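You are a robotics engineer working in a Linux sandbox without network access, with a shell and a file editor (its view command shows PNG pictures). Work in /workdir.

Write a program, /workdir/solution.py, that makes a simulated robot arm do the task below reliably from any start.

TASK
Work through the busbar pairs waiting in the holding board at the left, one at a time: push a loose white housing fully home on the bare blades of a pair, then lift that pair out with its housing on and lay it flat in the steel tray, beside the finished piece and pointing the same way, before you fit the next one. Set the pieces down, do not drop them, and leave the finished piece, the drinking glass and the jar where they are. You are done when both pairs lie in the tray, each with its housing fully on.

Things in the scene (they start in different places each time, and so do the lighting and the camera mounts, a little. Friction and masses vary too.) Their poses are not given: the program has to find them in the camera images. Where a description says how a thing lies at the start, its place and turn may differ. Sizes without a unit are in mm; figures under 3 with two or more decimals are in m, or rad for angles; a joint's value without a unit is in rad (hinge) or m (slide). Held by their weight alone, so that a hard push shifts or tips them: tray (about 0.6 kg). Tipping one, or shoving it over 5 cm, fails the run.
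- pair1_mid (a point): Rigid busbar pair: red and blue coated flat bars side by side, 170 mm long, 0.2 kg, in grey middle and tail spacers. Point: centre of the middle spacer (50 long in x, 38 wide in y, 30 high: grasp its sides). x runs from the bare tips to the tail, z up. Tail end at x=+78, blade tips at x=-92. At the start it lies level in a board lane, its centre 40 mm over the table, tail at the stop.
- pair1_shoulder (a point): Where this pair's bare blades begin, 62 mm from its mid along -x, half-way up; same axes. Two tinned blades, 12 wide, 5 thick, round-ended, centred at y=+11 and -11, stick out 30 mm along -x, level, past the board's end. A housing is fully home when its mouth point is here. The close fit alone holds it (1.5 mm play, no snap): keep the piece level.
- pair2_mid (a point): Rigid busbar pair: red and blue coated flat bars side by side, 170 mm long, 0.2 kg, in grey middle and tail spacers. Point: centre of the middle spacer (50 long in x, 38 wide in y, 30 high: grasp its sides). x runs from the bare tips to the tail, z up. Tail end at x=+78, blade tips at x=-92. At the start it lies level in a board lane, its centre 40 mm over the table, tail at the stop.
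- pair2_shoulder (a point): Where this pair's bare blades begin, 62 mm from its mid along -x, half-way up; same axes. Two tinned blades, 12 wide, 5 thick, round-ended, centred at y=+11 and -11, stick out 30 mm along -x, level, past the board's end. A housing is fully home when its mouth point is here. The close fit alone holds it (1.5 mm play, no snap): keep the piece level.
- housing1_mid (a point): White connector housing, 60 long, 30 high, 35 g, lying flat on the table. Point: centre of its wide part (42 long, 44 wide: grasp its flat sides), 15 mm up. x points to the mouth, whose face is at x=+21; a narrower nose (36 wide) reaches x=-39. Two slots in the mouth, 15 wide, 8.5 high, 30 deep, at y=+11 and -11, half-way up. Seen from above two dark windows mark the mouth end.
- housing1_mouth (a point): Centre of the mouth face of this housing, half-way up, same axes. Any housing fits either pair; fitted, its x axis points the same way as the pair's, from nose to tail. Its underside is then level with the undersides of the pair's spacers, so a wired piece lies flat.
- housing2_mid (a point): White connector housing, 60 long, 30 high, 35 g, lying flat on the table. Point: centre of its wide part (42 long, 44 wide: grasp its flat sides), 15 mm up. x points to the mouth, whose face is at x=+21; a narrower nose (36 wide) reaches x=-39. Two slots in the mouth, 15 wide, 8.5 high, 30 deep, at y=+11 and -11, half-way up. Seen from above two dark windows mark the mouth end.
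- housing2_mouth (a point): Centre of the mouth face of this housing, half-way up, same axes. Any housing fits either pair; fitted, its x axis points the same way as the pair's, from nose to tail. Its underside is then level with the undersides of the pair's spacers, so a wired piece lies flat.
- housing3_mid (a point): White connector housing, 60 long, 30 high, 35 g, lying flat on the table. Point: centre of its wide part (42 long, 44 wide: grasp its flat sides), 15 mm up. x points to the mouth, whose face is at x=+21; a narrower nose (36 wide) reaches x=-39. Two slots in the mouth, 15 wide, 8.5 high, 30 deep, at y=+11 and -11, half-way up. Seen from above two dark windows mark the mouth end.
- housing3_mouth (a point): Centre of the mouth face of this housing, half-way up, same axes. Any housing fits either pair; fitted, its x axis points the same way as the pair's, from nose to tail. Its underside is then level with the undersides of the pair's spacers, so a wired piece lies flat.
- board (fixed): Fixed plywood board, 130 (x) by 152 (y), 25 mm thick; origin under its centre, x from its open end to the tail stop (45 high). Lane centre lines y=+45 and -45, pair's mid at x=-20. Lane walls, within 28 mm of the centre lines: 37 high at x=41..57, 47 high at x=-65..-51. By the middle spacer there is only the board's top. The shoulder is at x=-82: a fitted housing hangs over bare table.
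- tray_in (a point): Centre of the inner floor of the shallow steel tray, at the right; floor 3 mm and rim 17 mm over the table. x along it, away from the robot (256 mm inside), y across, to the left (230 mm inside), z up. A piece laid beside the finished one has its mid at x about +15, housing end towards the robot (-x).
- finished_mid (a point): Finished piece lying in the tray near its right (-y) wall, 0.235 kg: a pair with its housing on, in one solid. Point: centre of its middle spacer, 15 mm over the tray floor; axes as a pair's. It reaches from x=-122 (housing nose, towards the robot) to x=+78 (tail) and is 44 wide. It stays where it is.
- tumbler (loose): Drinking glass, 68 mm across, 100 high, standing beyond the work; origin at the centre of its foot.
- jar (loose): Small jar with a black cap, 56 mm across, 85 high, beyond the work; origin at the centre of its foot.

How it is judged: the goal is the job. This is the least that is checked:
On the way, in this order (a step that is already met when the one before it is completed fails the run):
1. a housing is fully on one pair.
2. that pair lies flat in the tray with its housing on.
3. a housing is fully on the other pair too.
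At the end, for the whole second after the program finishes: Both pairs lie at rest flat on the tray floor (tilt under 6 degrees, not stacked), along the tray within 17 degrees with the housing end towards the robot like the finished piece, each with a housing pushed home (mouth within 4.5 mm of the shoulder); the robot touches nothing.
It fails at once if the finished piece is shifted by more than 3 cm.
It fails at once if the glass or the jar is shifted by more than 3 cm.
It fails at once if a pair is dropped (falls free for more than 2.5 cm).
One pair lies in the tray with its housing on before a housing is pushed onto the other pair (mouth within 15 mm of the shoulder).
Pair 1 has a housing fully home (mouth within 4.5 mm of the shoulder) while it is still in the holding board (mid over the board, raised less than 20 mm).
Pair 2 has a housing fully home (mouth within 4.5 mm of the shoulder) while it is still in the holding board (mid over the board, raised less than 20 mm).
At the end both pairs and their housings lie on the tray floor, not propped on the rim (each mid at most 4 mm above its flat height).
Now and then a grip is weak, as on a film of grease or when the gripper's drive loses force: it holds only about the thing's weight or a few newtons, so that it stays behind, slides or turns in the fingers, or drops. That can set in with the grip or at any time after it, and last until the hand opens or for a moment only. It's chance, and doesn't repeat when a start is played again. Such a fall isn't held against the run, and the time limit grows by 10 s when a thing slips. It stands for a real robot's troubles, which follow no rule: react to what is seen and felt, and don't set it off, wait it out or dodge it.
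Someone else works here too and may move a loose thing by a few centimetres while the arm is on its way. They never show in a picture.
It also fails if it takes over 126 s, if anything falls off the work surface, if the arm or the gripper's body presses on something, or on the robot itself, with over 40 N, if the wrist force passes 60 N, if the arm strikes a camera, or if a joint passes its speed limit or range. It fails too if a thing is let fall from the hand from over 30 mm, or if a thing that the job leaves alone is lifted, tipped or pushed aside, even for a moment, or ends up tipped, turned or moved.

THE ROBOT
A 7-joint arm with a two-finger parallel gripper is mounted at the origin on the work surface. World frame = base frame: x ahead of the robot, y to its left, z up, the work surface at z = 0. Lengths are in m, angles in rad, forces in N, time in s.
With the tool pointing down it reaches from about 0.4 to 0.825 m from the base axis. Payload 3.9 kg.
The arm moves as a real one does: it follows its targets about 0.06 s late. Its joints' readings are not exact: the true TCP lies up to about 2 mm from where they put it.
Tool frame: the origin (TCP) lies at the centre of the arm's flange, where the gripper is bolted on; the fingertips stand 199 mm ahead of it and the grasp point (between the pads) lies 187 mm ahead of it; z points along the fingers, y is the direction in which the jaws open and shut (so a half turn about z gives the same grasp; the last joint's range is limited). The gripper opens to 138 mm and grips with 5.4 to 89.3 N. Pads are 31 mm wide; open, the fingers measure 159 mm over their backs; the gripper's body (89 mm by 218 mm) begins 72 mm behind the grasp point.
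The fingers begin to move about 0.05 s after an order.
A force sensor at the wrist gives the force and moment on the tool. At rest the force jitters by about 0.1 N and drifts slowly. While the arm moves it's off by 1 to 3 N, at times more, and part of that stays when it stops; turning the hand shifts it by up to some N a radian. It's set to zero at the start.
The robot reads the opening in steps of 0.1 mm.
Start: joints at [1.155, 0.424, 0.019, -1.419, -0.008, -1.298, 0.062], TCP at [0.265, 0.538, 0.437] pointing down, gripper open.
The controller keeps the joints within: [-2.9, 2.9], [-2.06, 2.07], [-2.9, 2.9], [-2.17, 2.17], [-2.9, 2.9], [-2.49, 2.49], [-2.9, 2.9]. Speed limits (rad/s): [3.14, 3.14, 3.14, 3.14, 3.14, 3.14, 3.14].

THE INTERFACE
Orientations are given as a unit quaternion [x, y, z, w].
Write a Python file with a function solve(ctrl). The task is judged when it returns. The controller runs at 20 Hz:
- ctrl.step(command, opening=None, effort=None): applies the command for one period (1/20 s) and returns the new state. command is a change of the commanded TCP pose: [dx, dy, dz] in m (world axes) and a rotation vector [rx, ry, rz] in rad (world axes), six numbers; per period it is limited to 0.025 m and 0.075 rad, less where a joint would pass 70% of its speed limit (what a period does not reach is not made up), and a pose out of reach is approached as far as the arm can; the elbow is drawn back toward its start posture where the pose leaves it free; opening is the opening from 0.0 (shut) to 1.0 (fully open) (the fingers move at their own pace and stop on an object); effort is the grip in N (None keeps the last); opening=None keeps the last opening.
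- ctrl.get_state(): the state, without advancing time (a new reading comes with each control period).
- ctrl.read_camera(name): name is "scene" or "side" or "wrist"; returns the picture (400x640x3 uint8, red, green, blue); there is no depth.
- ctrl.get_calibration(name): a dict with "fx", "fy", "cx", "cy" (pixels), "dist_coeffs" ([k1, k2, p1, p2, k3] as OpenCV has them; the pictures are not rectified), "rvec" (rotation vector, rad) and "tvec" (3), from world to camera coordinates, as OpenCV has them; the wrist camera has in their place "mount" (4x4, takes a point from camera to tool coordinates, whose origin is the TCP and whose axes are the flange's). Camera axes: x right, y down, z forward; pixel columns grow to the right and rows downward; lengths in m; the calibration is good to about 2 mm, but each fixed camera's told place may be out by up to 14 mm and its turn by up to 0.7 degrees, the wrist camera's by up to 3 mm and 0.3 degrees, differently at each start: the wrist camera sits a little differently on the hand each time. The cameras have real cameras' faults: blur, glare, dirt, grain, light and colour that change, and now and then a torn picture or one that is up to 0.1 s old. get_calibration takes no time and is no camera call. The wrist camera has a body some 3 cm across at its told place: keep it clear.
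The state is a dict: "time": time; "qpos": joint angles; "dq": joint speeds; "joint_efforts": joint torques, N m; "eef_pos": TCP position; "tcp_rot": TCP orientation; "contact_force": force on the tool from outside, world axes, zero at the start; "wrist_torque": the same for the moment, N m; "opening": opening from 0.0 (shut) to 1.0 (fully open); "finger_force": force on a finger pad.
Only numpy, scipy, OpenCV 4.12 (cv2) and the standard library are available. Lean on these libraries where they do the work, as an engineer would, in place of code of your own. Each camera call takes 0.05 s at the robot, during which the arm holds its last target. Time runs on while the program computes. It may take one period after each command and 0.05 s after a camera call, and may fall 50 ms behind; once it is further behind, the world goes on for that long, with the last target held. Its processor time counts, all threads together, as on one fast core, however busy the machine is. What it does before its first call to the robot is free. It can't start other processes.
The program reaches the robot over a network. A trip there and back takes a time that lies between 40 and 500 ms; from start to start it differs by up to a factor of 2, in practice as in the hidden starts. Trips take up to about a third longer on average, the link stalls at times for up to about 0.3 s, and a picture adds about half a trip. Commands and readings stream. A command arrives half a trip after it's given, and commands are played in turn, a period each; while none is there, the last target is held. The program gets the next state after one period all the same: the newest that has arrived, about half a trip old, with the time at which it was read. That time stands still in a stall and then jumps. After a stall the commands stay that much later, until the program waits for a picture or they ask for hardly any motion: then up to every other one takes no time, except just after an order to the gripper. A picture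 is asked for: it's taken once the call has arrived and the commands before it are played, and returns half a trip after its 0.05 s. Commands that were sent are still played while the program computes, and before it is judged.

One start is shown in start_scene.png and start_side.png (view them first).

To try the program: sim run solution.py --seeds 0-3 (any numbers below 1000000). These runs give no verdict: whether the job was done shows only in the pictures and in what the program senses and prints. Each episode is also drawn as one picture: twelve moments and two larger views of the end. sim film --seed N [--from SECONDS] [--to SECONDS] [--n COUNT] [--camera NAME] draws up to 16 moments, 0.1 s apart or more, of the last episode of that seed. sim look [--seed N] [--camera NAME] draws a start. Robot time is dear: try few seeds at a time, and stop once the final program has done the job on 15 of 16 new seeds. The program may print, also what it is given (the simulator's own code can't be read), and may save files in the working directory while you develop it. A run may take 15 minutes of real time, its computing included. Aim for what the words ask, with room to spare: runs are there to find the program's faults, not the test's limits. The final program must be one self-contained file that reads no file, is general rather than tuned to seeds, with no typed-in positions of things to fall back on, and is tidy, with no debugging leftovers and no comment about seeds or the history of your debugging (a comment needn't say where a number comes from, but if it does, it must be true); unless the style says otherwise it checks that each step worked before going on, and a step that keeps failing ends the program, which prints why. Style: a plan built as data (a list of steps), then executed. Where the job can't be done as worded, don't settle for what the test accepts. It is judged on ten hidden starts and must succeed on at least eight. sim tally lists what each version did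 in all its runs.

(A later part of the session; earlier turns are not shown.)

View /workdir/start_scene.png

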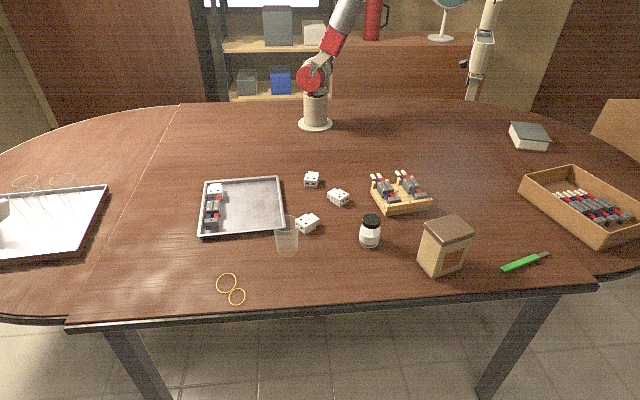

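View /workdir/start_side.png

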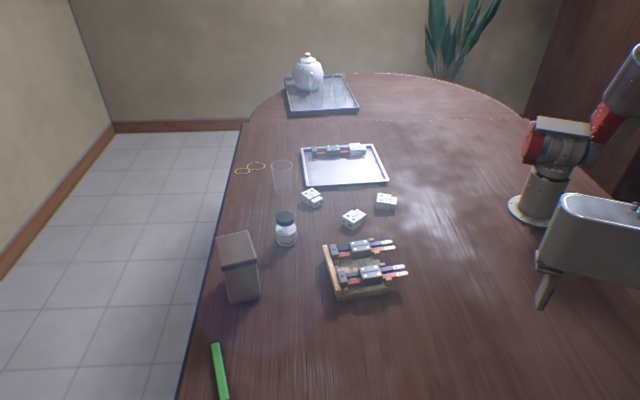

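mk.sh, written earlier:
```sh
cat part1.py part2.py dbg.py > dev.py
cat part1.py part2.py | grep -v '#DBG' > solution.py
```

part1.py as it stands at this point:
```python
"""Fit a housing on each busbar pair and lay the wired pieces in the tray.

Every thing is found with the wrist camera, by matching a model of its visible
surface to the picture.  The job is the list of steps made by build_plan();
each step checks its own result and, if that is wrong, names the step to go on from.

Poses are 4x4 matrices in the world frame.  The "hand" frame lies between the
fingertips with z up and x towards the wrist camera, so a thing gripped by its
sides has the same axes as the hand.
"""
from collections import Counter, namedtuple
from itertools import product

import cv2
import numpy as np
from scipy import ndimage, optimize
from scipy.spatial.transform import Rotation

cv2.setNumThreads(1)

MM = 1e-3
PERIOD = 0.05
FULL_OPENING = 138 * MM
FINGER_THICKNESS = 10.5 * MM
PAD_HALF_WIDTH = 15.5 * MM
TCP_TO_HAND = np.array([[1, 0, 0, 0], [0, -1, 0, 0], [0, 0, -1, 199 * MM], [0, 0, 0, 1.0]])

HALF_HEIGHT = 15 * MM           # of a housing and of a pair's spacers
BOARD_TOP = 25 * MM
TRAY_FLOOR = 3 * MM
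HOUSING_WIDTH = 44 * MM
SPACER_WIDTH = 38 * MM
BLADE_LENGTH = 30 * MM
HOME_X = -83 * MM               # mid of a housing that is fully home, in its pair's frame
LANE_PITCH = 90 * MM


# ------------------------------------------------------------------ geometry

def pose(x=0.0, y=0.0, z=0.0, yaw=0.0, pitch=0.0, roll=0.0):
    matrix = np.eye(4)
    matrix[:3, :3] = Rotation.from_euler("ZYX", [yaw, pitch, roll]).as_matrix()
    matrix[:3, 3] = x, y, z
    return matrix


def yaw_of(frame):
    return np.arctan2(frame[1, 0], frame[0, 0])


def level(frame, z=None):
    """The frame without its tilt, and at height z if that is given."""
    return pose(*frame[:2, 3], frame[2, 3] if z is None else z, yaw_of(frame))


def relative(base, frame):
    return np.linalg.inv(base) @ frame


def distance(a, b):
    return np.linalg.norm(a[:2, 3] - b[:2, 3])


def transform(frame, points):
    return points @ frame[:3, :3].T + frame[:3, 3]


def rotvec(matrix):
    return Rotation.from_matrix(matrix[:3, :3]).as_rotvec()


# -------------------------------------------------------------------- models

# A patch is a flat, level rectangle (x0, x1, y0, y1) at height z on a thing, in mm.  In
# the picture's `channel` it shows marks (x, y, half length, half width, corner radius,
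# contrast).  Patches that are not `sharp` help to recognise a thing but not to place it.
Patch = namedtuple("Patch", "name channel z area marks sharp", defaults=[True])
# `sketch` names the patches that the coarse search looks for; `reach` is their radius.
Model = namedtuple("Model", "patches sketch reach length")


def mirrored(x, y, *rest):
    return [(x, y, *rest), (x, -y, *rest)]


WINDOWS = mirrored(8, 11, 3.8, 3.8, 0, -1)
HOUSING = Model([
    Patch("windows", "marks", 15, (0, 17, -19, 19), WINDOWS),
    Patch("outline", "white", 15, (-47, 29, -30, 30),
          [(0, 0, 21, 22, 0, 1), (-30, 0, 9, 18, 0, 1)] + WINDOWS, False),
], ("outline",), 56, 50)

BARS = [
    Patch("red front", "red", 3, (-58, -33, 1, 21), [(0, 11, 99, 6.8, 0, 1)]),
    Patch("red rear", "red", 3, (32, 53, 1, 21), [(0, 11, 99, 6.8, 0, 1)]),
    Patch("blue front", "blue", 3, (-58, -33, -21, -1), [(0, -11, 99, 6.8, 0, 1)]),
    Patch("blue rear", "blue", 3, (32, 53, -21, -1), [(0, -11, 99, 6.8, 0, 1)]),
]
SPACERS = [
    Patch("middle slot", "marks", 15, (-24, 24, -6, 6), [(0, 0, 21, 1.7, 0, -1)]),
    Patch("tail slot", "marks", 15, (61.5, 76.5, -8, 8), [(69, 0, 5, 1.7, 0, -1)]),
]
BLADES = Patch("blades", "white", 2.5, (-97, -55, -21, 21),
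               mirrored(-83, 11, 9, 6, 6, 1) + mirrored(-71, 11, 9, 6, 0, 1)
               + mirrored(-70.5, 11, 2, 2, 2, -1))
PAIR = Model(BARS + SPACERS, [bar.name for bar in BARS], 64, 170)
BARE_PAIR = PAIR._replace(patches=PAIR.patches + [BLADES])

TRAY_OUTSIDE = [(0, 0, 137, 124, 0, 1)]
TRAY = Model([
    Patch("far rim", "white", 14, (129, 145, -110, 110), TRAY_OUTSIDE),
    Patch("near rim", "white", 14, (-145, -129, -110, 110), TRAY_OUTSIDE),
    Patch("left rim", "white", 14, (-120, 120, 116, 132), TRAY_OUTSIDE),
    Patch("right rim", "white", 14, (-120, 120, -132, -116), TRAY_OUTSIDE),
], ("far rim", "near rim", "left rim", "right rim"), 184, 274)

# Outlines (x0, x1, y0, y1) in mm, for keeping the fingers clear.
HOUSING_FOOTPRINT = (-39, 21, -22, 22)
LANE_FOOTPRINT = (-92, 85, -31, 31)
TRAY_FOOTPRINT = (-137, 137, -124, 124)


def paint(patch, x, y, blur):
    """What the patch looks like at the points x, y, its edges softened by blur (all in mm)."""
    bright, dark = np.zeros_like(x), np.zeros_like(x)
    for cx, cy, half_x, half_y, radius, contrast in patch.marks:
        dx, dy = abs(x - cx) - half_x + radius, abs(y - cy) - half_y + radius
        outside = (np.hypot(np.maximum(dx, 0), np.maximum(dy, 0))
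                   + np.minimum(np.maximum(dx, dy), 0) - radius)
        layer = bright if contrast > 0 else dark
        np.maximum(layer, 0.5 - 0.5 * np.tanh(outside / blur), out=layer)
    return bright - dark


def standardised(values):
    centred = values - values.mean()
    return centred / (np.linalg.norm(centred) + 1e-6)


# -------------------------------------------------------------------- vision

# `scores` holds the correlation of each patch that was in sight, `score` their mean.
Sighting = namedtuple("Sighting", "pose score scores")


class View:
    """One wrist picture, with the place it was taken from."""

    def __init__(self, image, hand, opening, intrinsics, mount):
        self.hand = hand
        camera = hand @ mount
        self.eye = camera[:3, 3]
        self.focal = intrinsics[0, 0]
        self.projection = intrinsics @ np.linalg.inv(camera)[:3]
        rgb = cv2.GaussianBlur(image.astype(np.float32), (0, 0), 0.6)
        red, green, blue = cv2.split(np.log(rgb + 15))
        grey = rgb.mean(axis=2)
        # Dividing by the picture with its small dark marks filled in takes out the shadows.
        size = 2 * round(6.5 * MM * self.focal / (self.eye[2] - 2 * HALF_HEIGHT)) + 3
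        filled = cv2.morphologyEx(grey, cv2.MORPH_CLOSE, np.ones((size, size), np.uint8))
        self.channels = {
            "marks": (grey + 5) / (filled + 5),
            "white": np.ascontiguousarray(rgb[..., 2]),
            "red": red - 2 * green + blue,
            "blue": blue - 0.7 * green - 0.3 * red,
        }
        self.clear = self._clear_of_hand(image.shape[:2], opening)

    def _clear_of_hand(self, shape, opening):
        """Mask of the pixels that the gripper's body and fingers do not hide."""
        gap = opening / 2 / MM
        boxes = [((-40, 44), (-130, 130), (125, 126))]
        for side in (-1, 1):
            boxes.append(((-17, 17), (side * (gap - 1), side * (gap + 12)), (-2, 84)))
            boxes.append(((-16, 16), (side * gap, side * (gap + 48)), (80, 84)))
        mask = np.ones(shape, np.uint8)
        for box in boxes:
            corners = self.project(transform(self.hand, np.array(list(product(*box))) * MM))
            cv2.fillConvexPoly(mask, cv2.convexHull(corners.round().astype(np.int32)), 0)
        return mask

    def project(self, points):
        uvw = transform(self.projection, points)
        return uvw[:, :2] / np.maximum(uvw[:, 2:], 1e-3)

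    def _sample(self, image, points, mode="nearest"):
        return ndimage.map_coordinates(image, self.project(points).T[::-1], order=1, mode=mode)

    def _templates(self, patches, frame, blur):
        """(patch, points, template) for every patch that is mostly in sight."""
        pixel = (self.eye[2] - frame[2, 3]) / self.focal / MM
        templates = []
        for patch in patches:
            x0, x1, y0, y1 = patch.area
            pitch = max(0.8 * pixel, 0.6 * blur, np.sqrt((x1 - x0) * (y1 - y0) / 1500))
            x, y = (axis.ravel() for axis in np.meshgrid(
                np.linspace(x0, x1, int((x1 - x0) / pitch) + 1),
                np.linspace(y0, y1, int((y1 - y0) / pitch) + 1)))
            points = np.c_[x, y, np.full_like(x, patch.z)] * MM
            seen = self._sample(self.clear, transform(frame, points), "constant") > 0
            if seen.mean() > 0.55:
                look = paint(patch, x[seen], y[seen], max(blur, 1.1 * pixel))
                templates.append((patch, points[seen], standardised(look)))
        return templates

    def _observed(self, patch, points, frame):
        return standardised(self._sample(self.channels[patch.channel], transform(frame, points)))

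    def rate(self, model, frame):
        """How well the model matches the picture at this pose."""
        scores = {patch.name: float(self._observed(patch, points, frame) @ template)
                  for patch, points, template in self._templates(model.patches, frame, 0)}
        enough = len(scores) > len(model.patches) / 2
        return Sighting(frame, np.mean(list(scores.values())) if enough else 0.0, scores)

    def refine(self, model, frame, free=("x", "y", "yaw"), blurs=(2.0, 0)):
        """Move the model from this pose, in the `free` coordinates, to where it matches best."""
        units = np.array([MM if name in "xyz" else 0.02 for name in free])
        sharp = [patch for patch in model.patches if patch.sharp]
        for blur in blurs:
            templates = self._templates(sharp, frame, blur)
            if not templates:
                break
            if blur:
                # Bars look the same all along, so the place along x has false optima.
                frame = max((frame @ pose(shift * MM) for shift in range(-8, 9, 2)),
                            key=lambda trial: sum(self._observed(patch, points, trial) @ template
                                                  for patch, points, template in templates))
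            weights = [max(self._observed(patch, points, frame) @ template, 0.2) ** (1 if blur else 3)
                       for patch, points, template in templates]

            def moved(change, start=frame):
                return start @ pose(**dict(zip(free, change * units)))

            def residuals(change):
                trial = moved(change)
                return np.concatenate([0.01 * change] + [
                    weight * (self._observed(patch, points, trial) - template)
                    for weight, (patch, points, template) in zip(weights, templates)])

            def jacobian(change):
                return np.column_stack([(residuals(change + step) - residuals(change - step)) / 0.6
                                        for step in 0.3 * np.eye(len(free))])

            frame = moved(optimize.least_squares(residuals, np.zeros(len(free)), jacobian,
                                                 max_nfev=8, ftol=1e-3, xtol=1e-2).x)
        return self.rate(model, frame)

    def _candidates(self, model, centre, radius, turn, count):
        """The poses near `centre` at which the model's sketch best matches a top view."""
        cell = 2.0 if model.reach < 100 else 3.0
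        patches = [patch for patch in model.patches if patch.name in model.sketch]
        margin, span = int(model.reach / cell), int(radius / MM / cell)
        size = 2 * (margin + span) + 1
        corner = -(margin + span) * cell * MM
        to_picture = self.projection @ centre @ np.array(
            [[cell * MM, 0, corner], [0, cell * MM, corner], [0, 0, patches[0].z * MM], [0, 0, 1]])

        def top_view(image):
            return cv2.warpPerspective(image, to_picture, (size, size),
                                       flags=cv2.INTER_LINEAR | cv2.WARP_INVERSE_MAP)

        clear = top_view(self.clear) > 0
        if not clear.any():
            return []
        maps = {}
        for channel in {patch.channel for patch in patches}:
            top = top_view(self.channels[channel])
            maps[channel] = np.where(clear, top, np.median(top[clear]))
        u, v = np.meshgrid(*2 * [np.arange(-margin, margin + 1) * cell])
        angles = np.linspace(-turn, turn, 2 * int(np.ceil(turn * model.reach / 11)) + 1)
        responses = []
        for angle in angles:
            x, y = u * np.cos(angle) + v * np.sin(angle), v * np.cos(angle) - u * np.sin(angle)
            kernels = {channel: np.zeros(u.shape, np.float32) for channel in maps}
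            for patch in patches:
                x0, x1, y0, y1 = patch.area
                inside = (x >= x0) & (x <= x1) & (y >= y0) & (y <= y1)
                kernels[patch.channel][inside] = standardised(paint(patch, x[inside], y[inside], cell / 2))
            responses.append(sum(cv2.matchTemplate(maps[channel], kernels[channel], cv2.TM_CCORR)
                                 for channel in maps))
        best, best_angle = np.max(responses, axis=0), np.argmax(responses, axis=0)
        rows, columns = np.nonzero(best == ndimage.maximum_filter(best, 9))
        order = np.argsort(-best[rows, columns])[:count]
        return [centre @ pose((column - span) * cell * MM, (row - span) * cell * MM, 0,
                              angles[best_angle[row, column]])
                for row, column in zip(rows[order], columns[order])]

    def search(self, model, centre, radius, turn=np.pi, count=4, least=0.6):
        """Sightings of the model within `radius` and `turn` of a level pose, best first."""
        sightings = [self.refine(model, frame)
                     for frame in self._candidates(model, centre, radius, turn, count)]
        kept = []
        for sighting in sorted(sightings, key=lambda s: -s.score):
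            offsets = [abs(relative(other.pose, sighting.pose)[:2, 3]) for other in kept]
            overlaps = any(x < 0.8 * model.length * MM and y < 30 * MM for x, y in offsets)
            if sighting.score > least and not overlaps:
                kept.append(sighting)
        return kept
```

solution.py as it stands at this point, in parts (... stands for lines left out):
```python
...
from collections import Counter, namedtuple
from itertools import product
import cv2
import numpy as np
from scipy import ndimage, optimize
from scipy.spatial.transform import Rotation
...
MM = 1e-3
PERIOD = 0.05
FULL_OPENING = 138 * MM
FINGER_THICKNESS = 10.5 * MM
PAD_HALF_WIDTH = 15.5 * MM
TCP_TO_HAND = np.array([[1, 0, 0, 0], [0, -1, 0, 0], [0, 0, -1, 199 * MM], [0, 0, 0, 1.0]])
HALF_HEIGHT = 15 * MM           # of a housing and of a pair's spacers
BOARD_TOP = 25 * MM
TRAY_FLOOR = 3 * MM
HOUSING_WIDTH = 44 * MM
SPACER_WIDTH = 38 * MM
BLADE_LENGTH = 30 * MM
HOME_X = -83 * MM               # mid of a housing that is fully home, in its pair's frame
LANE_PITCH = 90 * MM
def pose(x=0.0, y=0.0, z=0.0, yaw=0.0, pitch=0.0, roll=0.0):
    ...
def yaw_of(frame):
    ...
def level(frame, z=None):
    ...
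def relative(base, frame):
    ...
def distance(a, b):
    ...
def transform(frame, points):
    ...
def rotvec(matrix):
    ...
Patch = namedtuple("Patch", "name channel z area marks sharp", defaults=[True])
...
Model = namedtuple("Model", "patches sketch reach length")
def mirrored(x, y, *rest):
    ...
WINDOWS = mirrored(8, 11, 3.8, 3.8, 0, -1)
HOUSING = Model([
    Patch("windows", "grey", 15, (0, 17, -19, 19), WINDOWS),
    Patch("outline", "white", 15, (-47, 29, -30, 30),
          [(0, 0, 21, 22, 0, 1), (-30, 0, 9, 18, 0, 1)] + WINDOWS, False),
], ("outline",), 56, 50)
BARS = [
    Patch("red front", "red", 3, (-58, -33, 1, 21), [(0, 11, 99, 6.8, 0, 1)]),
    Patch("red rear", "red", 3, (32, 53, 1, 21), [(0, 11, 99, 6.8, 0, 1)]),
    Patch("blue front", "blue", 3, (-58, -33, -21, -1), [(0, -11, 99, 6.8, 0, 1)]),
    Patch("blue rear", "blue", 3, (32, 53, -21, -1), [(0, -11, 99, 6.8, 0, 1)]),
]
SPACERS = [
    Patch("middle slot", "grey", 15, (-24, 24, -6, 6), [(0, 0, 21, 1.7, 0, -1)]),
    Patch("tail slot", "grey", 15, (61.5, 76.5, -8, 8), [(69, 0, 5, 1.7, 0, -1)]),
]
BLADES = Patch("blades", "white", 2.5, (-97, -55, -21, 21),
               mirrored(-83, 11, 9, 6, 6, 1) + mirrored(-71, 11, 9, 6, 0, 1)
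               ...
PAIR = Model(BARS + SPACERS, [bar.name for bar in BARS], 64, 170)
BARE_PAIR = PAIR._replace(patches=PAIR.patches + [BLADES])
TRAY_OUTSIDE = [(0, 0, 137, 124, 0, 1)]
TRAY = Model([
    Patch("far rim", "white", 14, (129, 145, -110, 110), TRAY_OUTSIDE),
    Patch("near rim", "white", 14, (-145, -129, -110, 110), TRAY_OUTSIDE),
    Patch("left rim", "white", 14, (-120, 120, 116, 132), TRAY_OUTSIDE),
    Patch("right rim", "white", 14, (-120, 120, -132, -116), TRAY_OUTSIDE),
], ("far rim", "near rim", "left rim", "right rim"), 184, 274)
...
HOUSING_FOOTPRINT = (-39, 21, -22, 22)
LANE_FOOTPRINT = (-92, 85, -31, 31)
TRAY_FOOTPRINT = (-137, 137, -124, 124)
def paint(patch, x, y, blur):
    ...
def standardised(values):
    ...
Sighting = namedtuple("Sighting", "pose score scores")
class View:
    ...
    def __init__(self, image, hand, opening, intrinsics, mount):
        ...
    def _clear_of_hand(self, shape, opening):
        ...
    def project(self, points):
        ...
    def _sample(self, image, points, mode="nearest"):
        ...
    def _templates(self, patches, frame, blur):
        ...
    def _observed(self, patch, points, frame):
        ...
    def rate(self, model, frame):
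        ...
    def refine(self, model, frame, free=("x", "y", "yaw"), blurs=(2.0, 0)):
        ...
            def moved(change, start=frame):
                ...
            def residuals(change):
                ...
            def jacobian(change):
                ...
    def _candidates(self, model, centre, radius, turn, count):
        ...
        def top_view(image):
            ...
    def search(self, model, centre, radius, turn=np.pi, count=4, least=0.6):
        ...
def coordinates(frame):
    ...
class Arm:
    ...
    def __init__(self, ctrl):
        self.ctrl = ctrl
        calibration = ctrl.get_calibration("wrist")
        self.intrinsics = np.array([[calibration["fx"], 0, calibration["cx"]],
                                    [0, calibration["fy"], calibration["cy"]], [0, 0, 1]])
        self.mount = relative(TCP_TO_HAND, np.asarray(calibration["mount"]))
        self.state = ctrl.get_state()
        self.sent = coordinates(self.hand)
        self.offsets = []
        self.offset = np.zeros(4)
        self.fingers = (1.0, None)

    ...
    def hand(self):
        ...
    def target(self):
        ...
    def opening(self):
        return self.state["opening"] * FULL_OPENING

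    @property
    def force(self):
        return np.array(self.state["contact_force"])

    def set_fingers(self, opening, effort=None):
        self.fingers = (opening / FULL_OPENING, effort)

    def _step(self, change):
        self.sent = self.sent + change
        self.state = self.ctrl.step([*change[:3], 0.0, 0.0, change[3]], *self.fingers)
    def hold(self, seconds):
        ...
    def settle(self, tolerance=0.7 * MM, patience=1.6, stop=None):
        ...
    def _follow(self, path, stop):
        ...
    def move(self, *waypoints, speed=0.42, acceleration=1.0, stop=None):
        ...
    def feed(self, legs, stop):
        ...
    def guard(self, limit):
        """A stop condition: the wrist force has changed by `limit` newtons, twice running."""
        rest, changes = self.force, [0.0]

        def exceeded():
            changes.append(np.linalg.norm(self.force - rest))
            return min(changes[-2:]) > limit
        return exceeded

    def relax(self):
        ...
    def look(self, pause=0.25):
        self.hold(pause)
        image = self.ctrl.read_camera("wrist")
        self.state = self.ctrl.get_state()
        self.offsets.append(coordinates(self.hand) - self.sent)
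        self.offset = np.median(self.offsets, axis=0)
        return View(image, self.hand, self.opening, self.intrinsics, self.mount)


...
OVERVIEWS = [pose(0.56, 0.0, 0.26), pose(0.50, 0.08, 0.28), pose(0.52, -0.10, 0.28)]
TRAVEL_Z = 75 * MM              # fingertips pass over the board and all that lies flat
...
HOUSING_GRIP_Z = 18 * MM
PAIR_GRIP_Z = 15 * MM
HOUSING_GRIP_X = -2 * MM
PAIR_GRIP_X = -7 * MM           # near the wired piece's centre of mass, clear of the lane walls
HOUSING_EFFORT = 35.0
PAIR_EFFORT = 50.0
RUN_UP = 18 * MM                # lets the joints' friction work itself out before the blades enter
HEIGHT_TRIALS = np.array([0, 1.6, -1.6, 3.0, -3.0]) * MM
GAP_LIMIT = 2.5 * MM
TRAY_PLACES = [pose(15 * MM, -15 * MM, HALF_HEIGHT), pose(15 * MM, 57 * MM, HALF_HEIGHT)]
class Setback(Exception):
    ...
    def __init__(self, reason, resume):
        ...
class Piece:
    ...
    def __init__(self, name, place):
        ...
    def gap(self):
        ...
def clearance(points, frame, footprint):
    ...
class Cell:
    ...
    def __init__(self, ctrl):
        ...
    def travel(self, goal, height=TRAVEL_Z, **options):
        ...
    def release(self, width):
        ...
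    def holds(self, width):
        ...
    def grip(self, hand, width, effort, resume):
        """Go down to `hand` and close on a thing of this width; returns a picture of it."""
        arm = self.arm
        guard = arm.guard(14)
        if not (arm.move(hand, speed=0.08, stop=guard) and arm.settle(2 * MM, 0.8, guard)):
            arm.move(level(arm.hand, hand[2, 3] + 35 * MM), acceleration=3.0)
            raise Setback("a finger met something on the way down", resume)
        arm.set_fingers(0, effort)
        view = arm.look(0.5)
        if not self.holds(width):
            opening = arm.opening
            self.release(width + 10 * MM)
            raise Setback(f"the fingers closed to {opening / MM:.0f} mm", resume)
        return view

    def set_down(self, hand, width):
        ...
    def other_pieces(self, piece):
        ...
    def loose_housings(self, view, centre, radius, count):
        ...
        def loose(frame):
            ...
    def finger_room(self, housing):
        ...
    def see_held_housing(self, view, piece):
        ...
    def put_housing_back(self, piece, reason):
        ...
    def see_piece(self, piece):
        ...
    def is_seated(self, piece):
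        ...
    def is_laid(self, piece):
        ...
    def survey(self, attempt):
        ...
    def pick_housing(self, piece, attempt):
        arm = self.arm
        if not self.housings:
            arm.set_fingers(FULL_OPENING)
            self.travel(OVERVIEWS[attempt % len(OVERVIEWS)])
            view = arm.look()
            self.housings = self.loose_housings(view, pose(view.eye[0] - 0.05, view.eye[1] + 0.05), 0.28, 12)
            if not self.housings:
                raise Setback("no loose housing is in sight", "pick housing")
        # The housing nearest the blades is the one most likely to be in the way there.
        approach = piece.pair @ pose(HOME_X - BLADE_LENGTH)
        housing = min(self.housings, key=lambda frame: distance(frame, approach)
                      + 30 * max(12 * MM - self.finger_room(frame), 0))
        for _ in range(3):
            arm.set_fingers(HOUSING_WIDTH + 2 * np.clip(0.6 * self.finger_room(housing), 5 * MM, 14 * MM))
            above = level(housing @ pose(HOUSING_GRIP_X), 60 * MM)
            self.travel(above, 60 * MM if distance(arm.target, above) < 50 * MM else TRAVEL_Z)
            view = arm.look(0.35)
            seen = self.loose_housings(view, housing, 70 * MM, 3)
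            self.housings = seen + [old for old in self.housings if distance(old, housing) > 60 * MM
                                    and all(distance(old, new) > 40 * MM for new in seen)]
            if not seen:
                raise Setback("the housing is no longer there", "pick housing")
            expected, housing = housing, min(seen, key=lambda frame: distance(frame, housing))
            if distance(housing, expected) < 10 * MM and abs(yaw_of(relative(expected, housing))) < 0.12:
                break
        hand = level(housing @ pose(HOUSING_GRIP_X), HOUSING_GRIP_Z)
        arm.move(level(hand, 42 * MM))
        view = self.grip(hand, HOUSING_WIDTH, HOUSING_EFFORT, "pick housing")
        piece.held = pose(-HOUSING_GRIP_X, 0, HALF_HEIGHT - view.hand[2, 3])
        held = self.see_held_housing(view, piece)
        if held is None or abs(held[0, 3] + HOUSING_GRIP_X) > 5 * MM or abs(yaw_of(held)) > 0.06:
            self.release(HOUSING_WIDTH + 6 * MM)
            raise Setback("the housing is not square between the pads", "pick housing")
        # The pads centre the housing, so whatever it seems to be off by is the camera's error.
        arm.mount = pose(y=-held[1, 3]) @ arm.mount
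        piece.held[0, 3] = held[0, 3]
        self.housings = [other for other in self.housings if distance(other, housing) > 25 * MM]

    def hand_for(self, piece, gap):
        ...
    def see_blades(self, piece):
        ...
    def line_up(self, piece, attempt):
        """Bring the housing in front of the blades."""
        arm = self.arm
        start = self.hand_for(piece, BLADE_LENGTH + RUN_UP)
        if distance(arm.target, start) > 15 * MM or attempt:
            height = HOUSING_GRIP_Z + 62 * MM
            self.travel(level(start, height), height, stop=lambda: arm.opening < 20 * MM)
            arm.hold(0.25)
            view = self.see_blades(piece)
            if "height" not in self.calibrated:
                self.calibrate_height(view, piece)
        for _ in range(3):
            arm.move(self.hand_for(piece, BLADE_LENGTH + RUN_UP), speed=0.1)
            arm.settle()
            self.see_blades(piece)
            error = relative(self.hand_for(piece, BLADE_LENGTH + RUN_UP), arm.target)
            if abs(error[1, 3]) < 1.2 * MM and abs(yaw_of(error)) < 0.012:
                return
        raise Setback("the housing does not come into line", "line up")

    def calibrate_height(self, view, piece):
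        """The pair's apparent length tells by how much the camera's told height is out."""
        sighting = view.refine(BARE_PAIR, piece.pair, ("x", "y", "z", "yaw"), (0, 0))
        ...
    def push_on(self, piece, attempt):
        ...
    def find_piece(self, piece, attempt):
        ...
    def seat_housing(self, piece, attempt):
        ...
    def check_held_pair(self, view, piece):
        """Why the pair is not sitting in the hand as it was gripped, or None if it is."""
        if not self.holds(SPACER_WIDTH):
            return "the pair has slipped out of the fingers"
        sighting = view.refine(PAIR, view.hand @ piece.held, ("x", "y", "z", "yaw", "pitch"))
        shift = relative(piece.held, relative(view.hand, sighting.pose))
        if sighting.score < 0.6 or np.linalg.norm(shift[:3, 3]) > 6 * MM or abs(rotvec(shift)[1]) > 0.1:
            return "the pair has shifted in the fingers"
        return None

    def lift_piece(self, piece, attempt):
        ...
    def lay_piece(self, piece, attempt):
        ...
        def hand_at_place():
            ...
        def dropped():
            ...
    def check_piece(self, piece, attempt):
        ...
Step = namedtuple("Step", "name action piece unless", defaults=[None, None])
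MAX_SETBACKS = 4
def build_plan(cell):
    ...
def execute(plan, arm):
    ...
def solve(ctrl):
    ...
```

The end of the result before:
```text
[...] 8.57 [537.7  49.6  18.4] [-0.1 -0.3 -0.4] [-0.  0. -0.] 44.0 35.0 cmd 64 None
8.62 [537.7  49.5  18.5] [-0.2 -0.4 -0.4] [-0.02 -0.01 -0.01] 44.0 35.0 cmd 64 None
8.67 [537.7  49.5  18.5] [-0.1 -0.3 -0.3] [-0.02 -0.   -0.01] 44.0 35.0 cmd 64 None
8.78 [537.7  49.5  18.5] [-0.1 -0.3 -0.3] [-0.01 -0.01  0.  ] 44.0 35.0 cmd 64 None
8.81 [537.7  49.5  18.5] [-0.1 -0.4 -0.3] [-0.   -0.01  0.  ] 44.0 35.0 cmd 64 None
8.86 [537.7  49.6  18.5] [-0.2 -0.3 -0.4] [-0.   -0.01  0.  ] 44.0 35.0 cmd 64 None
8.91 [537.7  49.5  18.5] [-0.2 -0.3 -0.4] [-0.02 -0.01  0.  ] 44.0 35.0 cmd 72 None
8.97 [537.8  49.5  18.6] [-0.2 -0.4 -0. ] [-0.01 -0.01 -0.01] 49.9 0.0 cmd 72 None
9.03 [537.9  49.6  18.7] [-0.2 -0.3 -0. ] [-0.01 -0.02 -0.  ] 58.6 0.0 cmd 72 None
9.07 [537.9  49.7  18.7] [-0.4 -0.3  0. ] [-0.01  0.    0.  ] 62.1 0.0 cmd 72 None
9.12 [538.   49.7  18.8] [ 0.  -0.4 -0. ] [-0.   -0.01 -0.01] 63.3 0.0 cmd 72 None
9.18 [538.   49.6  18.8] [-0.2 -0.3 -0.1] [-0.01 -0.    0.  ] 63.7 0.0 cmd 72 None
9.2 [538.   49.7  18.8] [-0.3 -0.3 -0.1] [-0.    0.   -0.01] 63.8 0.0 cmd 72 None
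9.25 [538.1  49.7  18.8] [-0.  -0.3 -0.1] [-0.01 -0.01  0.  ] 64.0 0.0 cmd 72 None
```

```bash
cd /workdir; python3 - <<'E'
s=open('part1.py').read()
s=s.replace("(-58, -33,","(-54, -33,")
open('part1.py','w').write(s)
s=open('part2.py').read()
def rep(a,b):
    global s
    assert a in s,a
    s=s.replace(a,b)
rep('''        """A stop condition: the wrist force has changed by `limit` newtons, twice running."""
        rest, changes = self.force, [0.0]

        def exceeded():
            changes.append(np.linalg.norm(self.force - rest))
            return min(changes[-2:]) > limit
''','''        """A stop condition: the wrist force is `limit` newtons off its value at the last picture.

        The median of a few readings is used, as a jerk of the arm shows in one or two.
        """
        recent = deque(5 * [self.rest_force], maxlen=5)

        def exceeded():
            recent.append(self.force)
            return np.linalg.norm(np.median(recent, axis=0) - self.rest_force) > limit
''')
rep('''        self.fingers = (1.0, None)
''','''        self.rest_force = self.force
        self.fingers = (1.0, None)
''')
rep('''        self.offsets.append(''','''        self.rest_force = self.force
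        self.offsets.append(''')
rep('''    def set_fingers(''','''    @property
    def grips_firmly(self):
        return self.state["finger_force"] > 0.7 * self.fingers[1]

    def set_fingers(''')
rep('''        arm.set_fingers(0, effort)
        view = arm.look(0.5)
        if not self.holds(width):
            opening = arm.opening
            self.release(width + 10 * MM)
            raise Setback(f"the fingers closed to {opening / MM:.0f} mm", resume)
        return view
''','''        for _ in range(3):
            arm.set_fingers(0, effort)
            view = arm.look(0.5)
            if not self.holds(width):
                opening = arm.opening
                self.release(max(width, opening) + 4 * MM)
                raise Setback(f"the fingers closed to {opening / MM:.0f} mm", resume)
            if arm.grips_firmly:
                return view
            print("         the grip feels weak; letting go")
            self.release(width)
        raise Setback("the grip stays weak", resume)
''')
rep('''        if sighting.score < 0.6 or np.linalg.norm(shift[:3, 3]) > 6 * MM or abs(rotvec(shift)[1]) > 0.1:
            return "the pair has shifted in the fingers"
        return None
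''','''        if sighting.score < 0.6 or np.linalg.norm(shift[:3, 3]) > 5 * MM or abs(rotvec(shift)[1]) > 0.1:
            return "the pair has shifted in the fingers"
        return None if self.arm.grips_firmly else "the grip has gone weak"
''')
open('part2.py','w').write(s)
E
sed -i 's/import Counter, namedtuple/import Counter, deque, namedtuple/' part1.py; sh mk.sh; sim run dev.py --seeds 0,2,5,6 2>&1
```

```text
seed 0: ran (103.99 s, 2.55 s of it while the program computed)
  peaks (forces smoothed over 0.04 s; joint_speed as a share of its limit): {'wrist_N': 14.51, 'joint_speed': 0.49}
  printed:
      0.0 s  survey
      tray (561.2 -301.9 3.0 7.8d) sc 0.83 [48 100 98 88] ['(555.4 220.9 40.0 -11.2d) sc 0.84 [84 78 80 93 73 93]', '(569.0 311.9 40.0 -13.5d) sc 0.60 [53 72 71 91 76 0]']
      housings ['(643.0 27.6 15.0 -11.4d)', '(634.6 -70.1 15.0 -33.9d)', '(482.2 -92.7 15.0 -32.3d)']
      3.2 s  pair 1: pick housing
      housing (642.3 29.3 15.0 -11.3d) room 0.031209207080210292
      held (1.7 -1.3 -4.4 -0.9d) hand (639.8 29.4 19.4 -11.3d) open 0.04395176624509377 34.99977366998792
      8.8 s  pair 1: line up
      blades (552.8 220.6 40.0 -12.0d) sc 0.94 [85 98 95 98 98 89] held (1.8 -0.0 -4.4 -0.7d) err (0.2 0.2 1.9 0.1d) 0.04395176624509377 34.999599661678076
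      height error 0.6043883483945328 (552.7 220.6 40.6 -12.0d) sc 0.94 [85 98 95 98 98 89]
      blades (552.9 221.3 40.0 -11.7d) sc 0.92 [88 94 99 88] held (2.1 0.0 -4.4 -0.7d) err (-0.0 -0.0 0.0 -0.0d) 0.04395176624509377 34.9997372366488
     13.3 s  pair 1: push on
      pushed (553.7 221.0 40.0 -12.1d) sc 0.96 [92 97 96 99 99] | (471.1 237.9 39.6 -12.4d) sc 0.80 [97 64] gap 1.3004901375820026 held (2.0 -0.0 -4.4 -0.7d) [-4.57 -0.53 -1.15] 0.04395176624509377
     18.0 s  pair 1: find piece
      piece (554.8 218.6 40.0 -12.4d) sc 0.96 [90 95 98 97 99 98] | housing (473.4 235.9 40.0 -11.9d) sc 0.90 [95 84] gap 0.2
     19.7 s  pair 1: lift piece
             the grip feels weak; letting go
      gripped (4.3 -0.1 0.9 0.5d) [-0.19  3.82 -1.27]
      held pair (551.1 221.3 76.2 -11.7d) sc 0.97 [98 98 94 99] (-0.3 0.0 -0.0 -0.0d) pitch 1.2 0.03790335804622766 49.936591386795044 [ 0.69 -0.8  -2.34]
     26.2 s  pair 1: lay piece
      held pair (576.6 -316.7 76.5 7.7d) sc 0.97 [98 98 95 98] (0.1 0.2 0.1 0.1d) pitch -0.0 0.03790335804622766 49.93737280368805 [ 0.63 -1.1  -2.36]
      tray (569.5 -298.2 3.0 7.9d) sc 0.92 [94 96 87] (561.2 -301.9 3.0 7.8d)
     33.0 s  pair 1: check piece
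      piece (589.1 -307.5 18.0 8.1d) sc 0.97 [92 95 99 99 98 97] | housing (502.4 -318.8 18.0 8.9d) sc 0.91 [97 85] gap 4.4
      in tray (18.1 -11.9 15.0 0.2d)
             the housing has come loose; going on from 'find piece'
     35.0 s  pair 1: find piece
      piece (589.2 -311.1 18.0 7.8d) sc 0.97 [95 94 99 99 98 98] | housing (502.4 -322.0 18.0 8.6d) sc 0.91 [98 85] gap 4.4
     36.6 s  pair 1: seat housing
      piece (589.0 -307.7 18.0 8.1d) sc 0.97 [95 95 99 98 98 97] | housing (504.6 -318.8 18.0 8.6d) sc 0.91 [99 84] gap 2.1
     43.2 s  pair 1: check piece
      piece (587.7 -310.6 18.0 7.8d) sc 0.97 [92 94 99 99 98 98] | housing (503.0 -321.2 18.0 7.9d) sc 0.91 [98 84] gap 2.4
      in tray (16.3 -14.8 15.0 -0.1d)
     44.8 s  pair 2: pick housing
      housing (485.0 -90.5 15.0 -31.5d) room 0.0765478454602275
      held (2.8 0.1 -2.3 0.4d) hand (482.6 -89.3 17.3 -31.5d) open 0.04395176624509377 35.00003479421139
     50.2 s  pair 2: line up
      blades (570.1 310.0 40.0 -11.6d) sc 0.90 [80 93 98 89] held (2.8 -0.1 -2.3 0.1d) err (0.2 -0.2 0.1 0.0d) 0.04395176624509377 34.999808594584465
      blades (570.6 309.9 40.0 -11.6d) sc 0.90 [81 93 98 88] held (2.7 -0.1 -2.3 -0.1d) err (0.2 0.0 0.1 -0.0d) 0.04395176624509377 35.00002171844244
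     56.2 s  pair 2: push on
      pushed (571.2 310.0 40.0 -11.9d) sc 0.96 [93 97 93 98 99] | (489.4 326.2 39.9 -11.7d) sc 0.83 [98 68] gap 0.30861039810804736 held (2.7 -0.1 -2.3 -0.2d) [-3.58 -0.39  1.68] 0.04395176624509377
     60.9 s  pair 2: find piece
      piece (572.4 307.9 40.0 -12.2d) sc 0.96 [91 95 95 97 98 98] | housing (491.2 324.4 40.0 -11.7d) sc 0.90 [95 85] gap -0.1
     62.6 s  pair 2: lift piece
      gripped (5.3 -0.1 0.2 0.2d) [-0.89  2.85  0.7 ]
      held pair (571.5 307.3 73.5 -11.8d) sc 0.97 [98 98 94 99] (0.6 0.1 -1.8 0.3d) pitch 3.0 0.03790335804622766 49.93752300739288 [ 0.91 -0.9  -1.96]
     67.5 s  pair 2: lay piece
      held pair (578.9 -235.7 72.8 8.6d) sc 0.98 [99 98 99 98 97 99] (1.2 0.2 -2.5 0.3d) pitch 0.5 0.03790335804622766 49.93730306625366 [ 0.79 -0.51 -2.07]
      tray (568.4 -298.6 3.0 8.5d) sc 0.86 [86 96 77] (569.5 -298.2 3.0 7.9d)
     74.4 s  pair 2: check piece
      piece (575.1 -238.8 18.0 8.5d) sc 0.96 [89 94 99 98 98 98] | housing (490.2 -252.7 18.0 9.8d) sc 0.91 [96 86] gap 3.0
      in tray (15.4 58.1 15.0 -0.0d)
             the housing has come loose; going on from 'find piece'
     76.4 s  pair 2: find piece
      piece (576.6 -240.5 18.0 8.6d) sc 0.97 [94 92 99 98 98 99] | housing (490.7 -254.6 18.0 10.1d) sc 0.91 [96 86] gap 4.1
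     78.0 s  pair 2: seat housing
      piece (575.4 -240.8 18.0 8.4d) sc 0.97 [96 96 99 98 98 98] | housing (490.2 -252.9 18.0 8.0d) sc 0.92 [97 87] gap 3.1
             the housing is still not home; going on from 'find piece'
     84.6 s  pair 2: find piece
      piece (576.5 -240.2 18.0 8.6d) sc 0.98 [96 94 100 99 98 98] | housing (490.5 -252.6 18.0 8.6d) sc 0.91 [97 85] gap 3.8
     86.0 s  pair 2: seat housing
      piece (576.6 -240.9 18.0 8.5d) sc 0.97 [94 93 99 98 98 98] | housing (490.3 -253.1 18.0 8.3d) sc 0.92 [97 86] gap 4.1
             the housing is still not home; going on from 'find piece'
     92.4 s  pair 2: find piece
      piece (576.4 -240.6 18.0 8.5d) sc 0.97 [96 93 100 98 98 98] | housing (489.9 -252.8 18.0 7.9d) sc 0.92 [98 85] gap 4.3
     94.1 s  pair 2: seat housing
      piece (576.7 -238.5 18.0 8.9d) sc 0.97 [95 93 100 98 98 98] | housing (494.6 -250.4 18.0 9.2d) sc 0.89 [97 82] gap -0.1
    100.7 s  pair 2: check piece
      piece (577.7 -240.2 18.0 8.9d) sc 0.97 [93 93 99 98 98 99] | housing (495.1 -251.9 18.0 8.5d) sc 0.90 [96 84] gap 0.4
      in tray (17.8 56.4 15.0 0.3d)
    102.2 s  done: both pieces lie in the tray
    rec 73905
seed 2: ran (67.75 s, 1.38 s of it while the program computed)
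  peaks (forces smoothed over 0.04 s; joint_speed as a share of its limit): {'wrist_N': 12.64, 'joint_speed': 0.61}; upsets: ['housing1 was moved 19 mm at 4.7 s']
  printed:
      0.0 s  survey
      tray (542.6 -265.3 3.0 -1.5d) sc 0.90 [95 91 85] ['(564.2 173.0 40.0 -9.6d) sc 0.89 [88 78 89 94 93 93]', '(580.4 261.8 40.0 -9.8d) sc 0.84 [70 75 82 90 94 95]']
      housings ['(680.7 -73.6 15.0 -20.0d)', '(541.0 49.0 15.0 0.3d)', '(445.3 -5.2 15.0 31.2d)']
      3.3 s  pair 1: pick housing
      housing (539.8 50.2 15.0 0.7d) room 0.05701901671368505
      held (3.5 -1.0 -3.0 -0.4d) hand (536.7 49.4 18.0 0.7d) open 0.04395176624509377 34.999619498848915
      8.5 s  pair 1: line up
      blades (561.3 174.0 40.0 -9.7d) sc 0.98 [98 97 99 98] held (3.4 -0.0 -3.0 -0.6d) err (-0.0 -0.1 1.0 -0.0d) 0.04395176624509377 35.000271555036306
      height error -0.7351079647053351 (561.3 174.0 39.3 -9.7d) sc 0.98 [98 97 99 98]
      blades (561.3 174.4 40.0 -9.7d) sc 0.98 [98 96 99 98] held (3.2 -0.0 -3.0 -0.4d) err (-0.0 0.2 0.0 0.0d) 0.04395176624509377 35.00000137835741
     12.8 s  pair 1: push on
      pushed (563.3 174.8 40.0 -10.1d) sc 0.98 [98 99 97 100 97] | (480.4 187.9 39.8 -10.1d) sc 0.82 [99 64] gap 0.8535905495841295 held (3.2 -0.0 -3.0 -0.4d) [-2.86 -0.22  1.09] 0.04395176624509377
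     17.4 s  pair 1: find piece
      piece (564.7 173.9 40.0 -10.1d) sc 0.99 [98 99 98 100 98 99] | housing (482.3 187.4 40.0 -9.9d) sc 0.96 [99 92] gap 0.4
     19.3 s  pair 1: lift piece
      gripped (5.8 -0.1 0.5 0.1d) [-0.51 -0.34  1.17]
      held pair (563.1 173.8 75.5 -10.0d) sc 0.98 [99 98 97 99] (-0.2 0.0 -0.3 -0.0d) pitch 0.6 0.03790335804622766 49.99823749065399 [-0.14 -0.08 -2.54]
     24.1 s  pair 1: lay piece
      held pair (559.2 -275.0 75.5 -0.8d) sc 0.96 [100 97 89 99] (-0.4 0.0 -0.3 0.2d) pitch 1.1 0.03790335804622766 49.99724864959717 [ 0.25  1.06 -2.58]
      tray (549.7 -260.1 3.0 -1.1d) sc 0.83 [85 87 77] (542.6 -265.3 3.0 -1.5d)
     30.3 s  pair 1: check piece
      piece (561.4 -276.8 18.0 -1.2d) sc 0.97 [95 98 98 99 95 98] | housing (478.9 -274.4 18.0 -1.9d) sc 0.95 [99 91] gap -0.4
      in tray (12.0 -16.5 15.0 -0.1d)
     32.2 s  pair 2: pick housing
      housing (461.8 -15.1 15.0 31.4d) room 0.1529850214587005
      housing (462.7 -13.7 15.0 31.4d) room 0.15259230051447678
      held (3.0 0.1 -3.0 -0.9d) hand (460.7 -14.7 18.0 31.4d) open 0.04395176624509377 34.999802224338055
     39.2 s  pair 2: line up
      blades (575.6 264.4 40.0 -9.8d) sc 0.96 [98 99 90 99 97 95] held (2.9 -0.2 -3.0 -0.3d) err (0.9 -0.4 0.4 -0.1d) 0.04395176624509377 34.999941643327475
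      blades (575.8 263.5 40.0 -9.6d) sc 0.96 [98 91 98 96] held (2.9 -0.2 -3.0 -0.3d) err (-0.1 -0.1 -0.0 -0.0d) 0.04395176624509377 34.99976182356477
      blades (575.8 263.4 40.0 -9.6d) sc 0.96 [98 91 98 96] held (2.9 -0.2 -3.0 -0.2d) err (0.0 0.0 0.1 0.0d) 0.04395176624509377 34.99989280477166
     46.8 s  pair 2: push on
      pushed (577.3 263.9 40.0 -10.0d) sc 0.97 [97 99 92 100 95] | (494.7 276.8 39.8 -9.8d) sc 0.77 [99 56] gap 0.5877349807665994 held (3.0 -0.2 -3.0 -0.3d) [-4.08 -0.27  1.54] 0.04395176624509377
     51.4 s  pair 2: find piece
      piece (579.6 259.6 40.0 -10.4d) sc 0.97 [97 100 92 100 95 97] | housing (497.4 273.4 40.0 -10.1d) sc 0.94 [99 89] gap 0.3
     53.1 s  pair 2: lift piece
      gripped (3.5 -0.2 0.4 0.3d) [-2.61  5.6   1.14]
      held pair (576.3 257.8 76.3 -10.3d) sc 0.96 [99 98 87 98] (-0.8 0.0 0.9 -0.0d) pitch 3.0 0.03790335804622766 49.95325148105621 [-0.12 -0.55 -2.4 ]
     57.9 s  pair 2: lay piece
      held pair (564.8 -205.2 75.1 -1.4d) sc 0.98 [100 97 95 99] (-0.3 0.1 -0.4 -0.1d) pitch 0.5 0.03790335804622766 49.95315670967102 [-0.3  -0.58 -2.64]
      tray (546.3 -264.9 3.0 -1.4d) sc 0.81 [81 81 80] (549.7 -260.1 3.0 -1.1d)
     64.2 s  pair 2: check piece
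      piece (562.1 -209.4 18.0 -1.5d) sc 0.98 [99 99 100 99 96 99] | housing (478.9 -205.6 18.0 -2.7d) sc 0.94 [99 89] gap 0.3
      in tray (14.5 55.9 15.0 -0.1d)
     66.1 s  done: both pieces lie in the tray
    rec 59689
seed 5: ran (64.8 s, 3.39 s of it while the program computed)
  peaks (forces smoothed over 0.04 s; joint_speed as a share of its limit): {'wrist_N': 27.3, 'joint_speed': 0.44}
  printed:
      0.0 s  survey
      tray (632.5 -198.3 3.0 5.6d) sc 0.90 [94 98 96 72] ['(573.2 226.8 40.0 -5.5d) sc 0.75 [62 70 84 90 81 62]', '(579.9 316.7 40.0 -6.2d) sc 0.71 [59 59 81 90 91 46]']
      housings ['(688.0 5.2 15.0 -18.9d)', '(593.4 52.1 15.0 -8.1d)', '(446.8 32.6 15.0 51.6d)']
      3.2 s  pair 1: pick housing
      housing (446.4 33.7 15.0 51.2d) room 0.07252175391623938
      held (3.4 -1.1 -3.8 -0.3d) hand (444.3 30.7 18.8 51.1d) open 0.04395176624509377 34.999711252748966
      9.2 s  pair 1: line up
      blades (568.9 226.9 40.0 -4.2d) sc 0.98 [98 98 98 97] held (3.3 -0.0 -3.8 -0.6d) err (0.1 -0.3 -0.4 -0.1d) 0.04395176624509377 35.000099055469036
      height error -1.8451238260770373 (569.2 226.7 38.2 -4.4d) sc 0.97 [98 95 98 99 97]
      blades (569.1 226.8 40.0 -4.2d) sc 0.97 [98 98 99 95] held (2.6 -0.0 -3.8 -0.9d) err (-0.2 -0.3 -0.6 -0.0d) 0.04395176624509377 34.99982826411724
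     14.1 s  pair 1: push on
      pushed (570.9 227.6 40.0 -4.8d) sc 0.98 [96 98 98 99 97] | (488.0 233.1 40.2 -5.0d) sc 0.89 [99 79] gap 0.06871821590111182 held (2.6 -0.0 -3.8 -0.8d) [-3.28 -0.55  1.82] 0.04395176624509377
     18.9 s  pair 1: find piece
      piece (572.5 224.0 40.0 -5.2d) sc 0.98 [97 96 98 99 99 98] | housing (489.7 230.2 40.0 -5.0d) sc 0.97 [98 96] gap 0.0
     20.6 s  pair 1: lift piece
      gripped (10.2 0.1 0.2 0.1d) [-0.99  5.66  1.35]
      held pair (570.0 224.0 75.8 -5.1d) sc 0.98 [99 99 96 98] (-5.5 -0.1 0.1 0.1d) pitch 0.4 0.03790335804622766 49.89674985408783 [ 0.7  -0.44 -2.35]
             the pair has shifted in the fingers; going on from 'find piece'
     27.7 s  pair 1: find piece
      piece (570.9 229.5 40.0 -5.2d) sc 0.93 [95 94 98 94 81 99] | housing (488.4 237.0 40.0 -5.6d) sc 0.89 [96 83] gap -0.2
     29.4 s  pair 1: lift piece
      gripped (3.4 -0.1 -0.2 0.4d) [-0.08 -1.04  0.65]
      held pair (570.8 229.6 79.3 -5.2d) sc 0.96 [99 99 94 92] (3.5 0.0 4.4 -0.3d) pitch -7.4 0.03790335804622766 50.000091791152954 [ 0.59 -0.22 -2.21]
             the pair has shifted in the fingers; going on from 'find piece'
     36.7 s  pair 1: find piece
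      piece (571.7 235.8 40.0 -4.4d) sc 0.94 [97 93 98 94 82 98] | housing (488.4 242.4 40.0 -4.4d) sc 0.87 [95 79] gap 0.6
     38.4 s  pair 1: lift piece
      gripped (2.8 0.2 -0.2 1.7d) [-0.48 -4.35  0.43]
      held pair (572.7 233.5 80.6 -3.3d) sc 0.97 [99 98 95 95] (4.0 -0.1 5.9 -0.2d) pitch -9.4 0.03817217618839948 49.31802034378052 [ 0.68 -0.3  -2.17]
             the pair has shifted in the fingers; going on from 'find piece'
     44.9 s  pair 1: find piece
      piece (565.3 232.7 49.1 -8.2d) sc 0.66 [89 91 89 95 3 27] | housing (485.2 240.5 34.1 -1.4d) sc 0.82 [96 68] gap -1.2
     46.7 s  pair 1: lift piece
             the fingers closed to 43 mm; going on from 'find piece'
     50.5 s  pair 1: find piece
             the pair is not where it was; going on from 'find piece'
     52.3 s  pair 1: find piece
             the dropped pair is not in sight; going on from 'find piece'
     54.0 s  pair 1: find piece
             the dropped pair is not in sight; going on from 'find piece'
     56.2 s  pair 1: find piece
      lost piece (575.2 225.5 51.2 -9.6d) sc 0.94 [87 99 89 99 93 97]
             the pair is not where it was; going on from 'find piece'
     61.0 s  pair 1: find piece
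    Giving up: 'pair 1: find piece' keeps failing: the dropped pair is not in sight.
    rec 57057
seed 6: ran (62.71 s, 1.73 s of it while the program computed)
  peaks (forces smoothed over 0.04 s; joint_speed as a share of its limit): {'wrist_N': 14.26, 'joint_speed': 0.47}
  printed:
      0.0 s  survey
      tray (627.5 -253.7 3.0 5.3d) sc 0.93 [97 95 95 84] ['(567.9 210.7 40.0 -1.4d) sc 0.86 [79 71 87 87 95 95]', '(571.5 301.7 40.0 -1.7d) sc 0.78 [63 63 82 67 94 97]']
      housings ['(656.7 -42.5 15.0 -20.4d)', '(650.9 48.6 15.0 -43.7d)', '(528.5 20.8 15.0 42.2d)']
      3.2 s  pair 1: pick housing
      housing (530.1 19.5 15.0 42.0d) room 0.06618562894407823
      held (2.2 -1.3 -3.5 0.0d) hand (527.9 18.1 18.5 42.0d) open 0.04395176624509377 35.026874819013756
      8.2 s  pair 1: line up
      blades (566.1 207.6 40.0 -1.7d) sc 0.94 [95 91 98 93] held (2.2 -0.1 -3.5 0.0d) err (0.7 -2.8 0.1 -0.4d) 0.04395176624509377 35.02623987238621
      height error 2.0450695993972365 (566.4 207.7 42.0 -1.5d) sc 0.95 [95 91 99 93]
      blades (566.1 208.8 40.0 -1.3d) sc 0.94 [96 89 99 93] held (3.0 -0.1 -3.5 0.1d) err (0.0 0.0 0.0 -0.0d) 0.04395176624509377 35.025933863944374
     13.6 s  pair 1: push on
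      pushed (567.8 208.7 40.0 -2.4d) sc 0.93 [94 93 83 97 98] | (484.3 211.2 39.4 -1.5d) sc 0.71 [99 44] gap 0.5534877209360661 held (3.0 -0.0 -3.5 -0.2d) [-2.82 -0.01  1.28] 0.04395176624509377
     18.4 s  pair 1: find piece
      piece (567.5 209.8 40.0 -1.8d) sc 0.92 [91 94 78 97 94 97] | housing (484.0 211.4 40.0 -1.3d) sc 0.90 [99 80] gap 0.5
     19.9 s  pair 1: lift piece
      gripped (7.5 -0.1 0.8 0.1d) [ 0.14 -0.84  0.64]
      held pair (567.6 209.2 76.9 -1.7d) sc 0.91 [77 97 94 89 89 98] (-0.0 -0.0 1.2 0.0d) pitch 0.9 0.03790335804622766 49.99915659427643 [ 0.46 -0.43 -2.79]
     24.6 s  pair 1: lay piece
      held pair (643.7 -267.0 77.1 5.4d) sc 0.89 [85 98 91 82 80 98] (-0.1 0.0 1.1 0.1d) pitch 1.4 0.03790335804622766 49.99929428100586 [ 0.44 -0.29 -2.68]
      tray (631.3 -251.7 3.0 5.5d) sc 0.88 [95 96 72] (627.5 -253.7 3.0 5.3d)
     31.3 s  pair 1: check piece
      piece (646.4 -266.6 18.0 5.5d) sc 0.93 [96 96 83 95 89 98] | housing (563.5 -275.7 18.0 6.7d) sc 0.80 [94 66] gap 0.4
      in tray (13.6 -16.4 15.0 -0.0d)
     33.0 s  pair 2: pick housing
      housing (649.6 54.0 15.0 -43.5d) room 0.025682662199524607
      held (4.5 -0.1 -2.4 0.1d) hand (647.9 55.1 17.4 -43.5d) open 0.04395176624509377 34.999625980854034
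     38.3 s  pair 2: line up
      blades (566.0 299.4 40.0 -1.3d) sc 0.93 [92 90 99 91] held (4.5 -0.0 -2.4 0.3d) err (-1.0 -1.5 0.0 -0.0d) 0.04395176624509377 35.00035934150219
      blades (568.1 298.5 40.0 -1.4d) sc 0.94 [92 92 99 93] held (4.5 0.0 -2.4 0.3d) err (-1.3 -1.1 -0.7 0.0d) 0.04395176624509377 34.99986670911312
     42.6 s  pair 2: push on
      pushed (569.3 299.2 40.0 -1.5d) sc 0.92 [94 96 77 97 98] | (484.9 300.4 39.8 -1.5d) sc 0.67 [99 35] gap 1.4193060790501781 held (4.4 0.1 -2.4 0.1d) [-5.88  0.64  2.09] 0.04395176624509377
     47.4 s  pair 2: find piece
      piece (570.6 295.7 40.0 -1.9d) sc 0.92 [94 96 73 97 94 98] | housing (487.8 297.3 40.0 -1.5d) sc 0.89 [99 79] gap -0.2
     48.9 s  pair 2: lift piece
      gripped (6.0 0.1 0.1 -0.0d) [-2.7   4.65  1.25]
      held pair (568.6 297.0 75.7 -1.6d) sc 0.90 [76 96 94 90 89 98] (-0.0 -0.1 1.0 0.1d) pitch 1.1 0.03790335804622766 49.997339844703674 [ 0.61 -0.1  -2.12]
     53.1 s  pair 2: lay piece
      held pair (641.0 -193.1 76.2 5.8d) sc 0.91 [84 98 97 83 84 99] (0.2 -0.1 0.9 0.2d) pitch 0.6 0.03790335804622766 49.99788701534271 [ 0.35 -0.41 -1.98]
      tray (630.8 -251.6 3.0 5.6d) sc 0.82 [95 74 77] (631.3 -251.7 3.0 5.5d)
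     59.4 s  pair 2: check piece
      piece (639.5 -195.3 18.0 5.8d) sc 0.92 [96 95 80 96 86 98] | housing (555.9 -204.6 18.0 5.8d) sc 0.81 [97 65] gap 1.1
      in tray (14.1 55.2 15.0 0.2d)
     61.1 s  done: both pieces lie in the tray
    rec 86396
seed 0 drawn, picture: /workdir/pics/film_11_0.png
seed 2 drawn, picture: /workdir/pics/film_11_2.png
seed 5 drawn, picture: /workdir/pics/film_11_5.png
seed 6 drawn, picture: /workdir/pics/film_11_6.png
4 run
```

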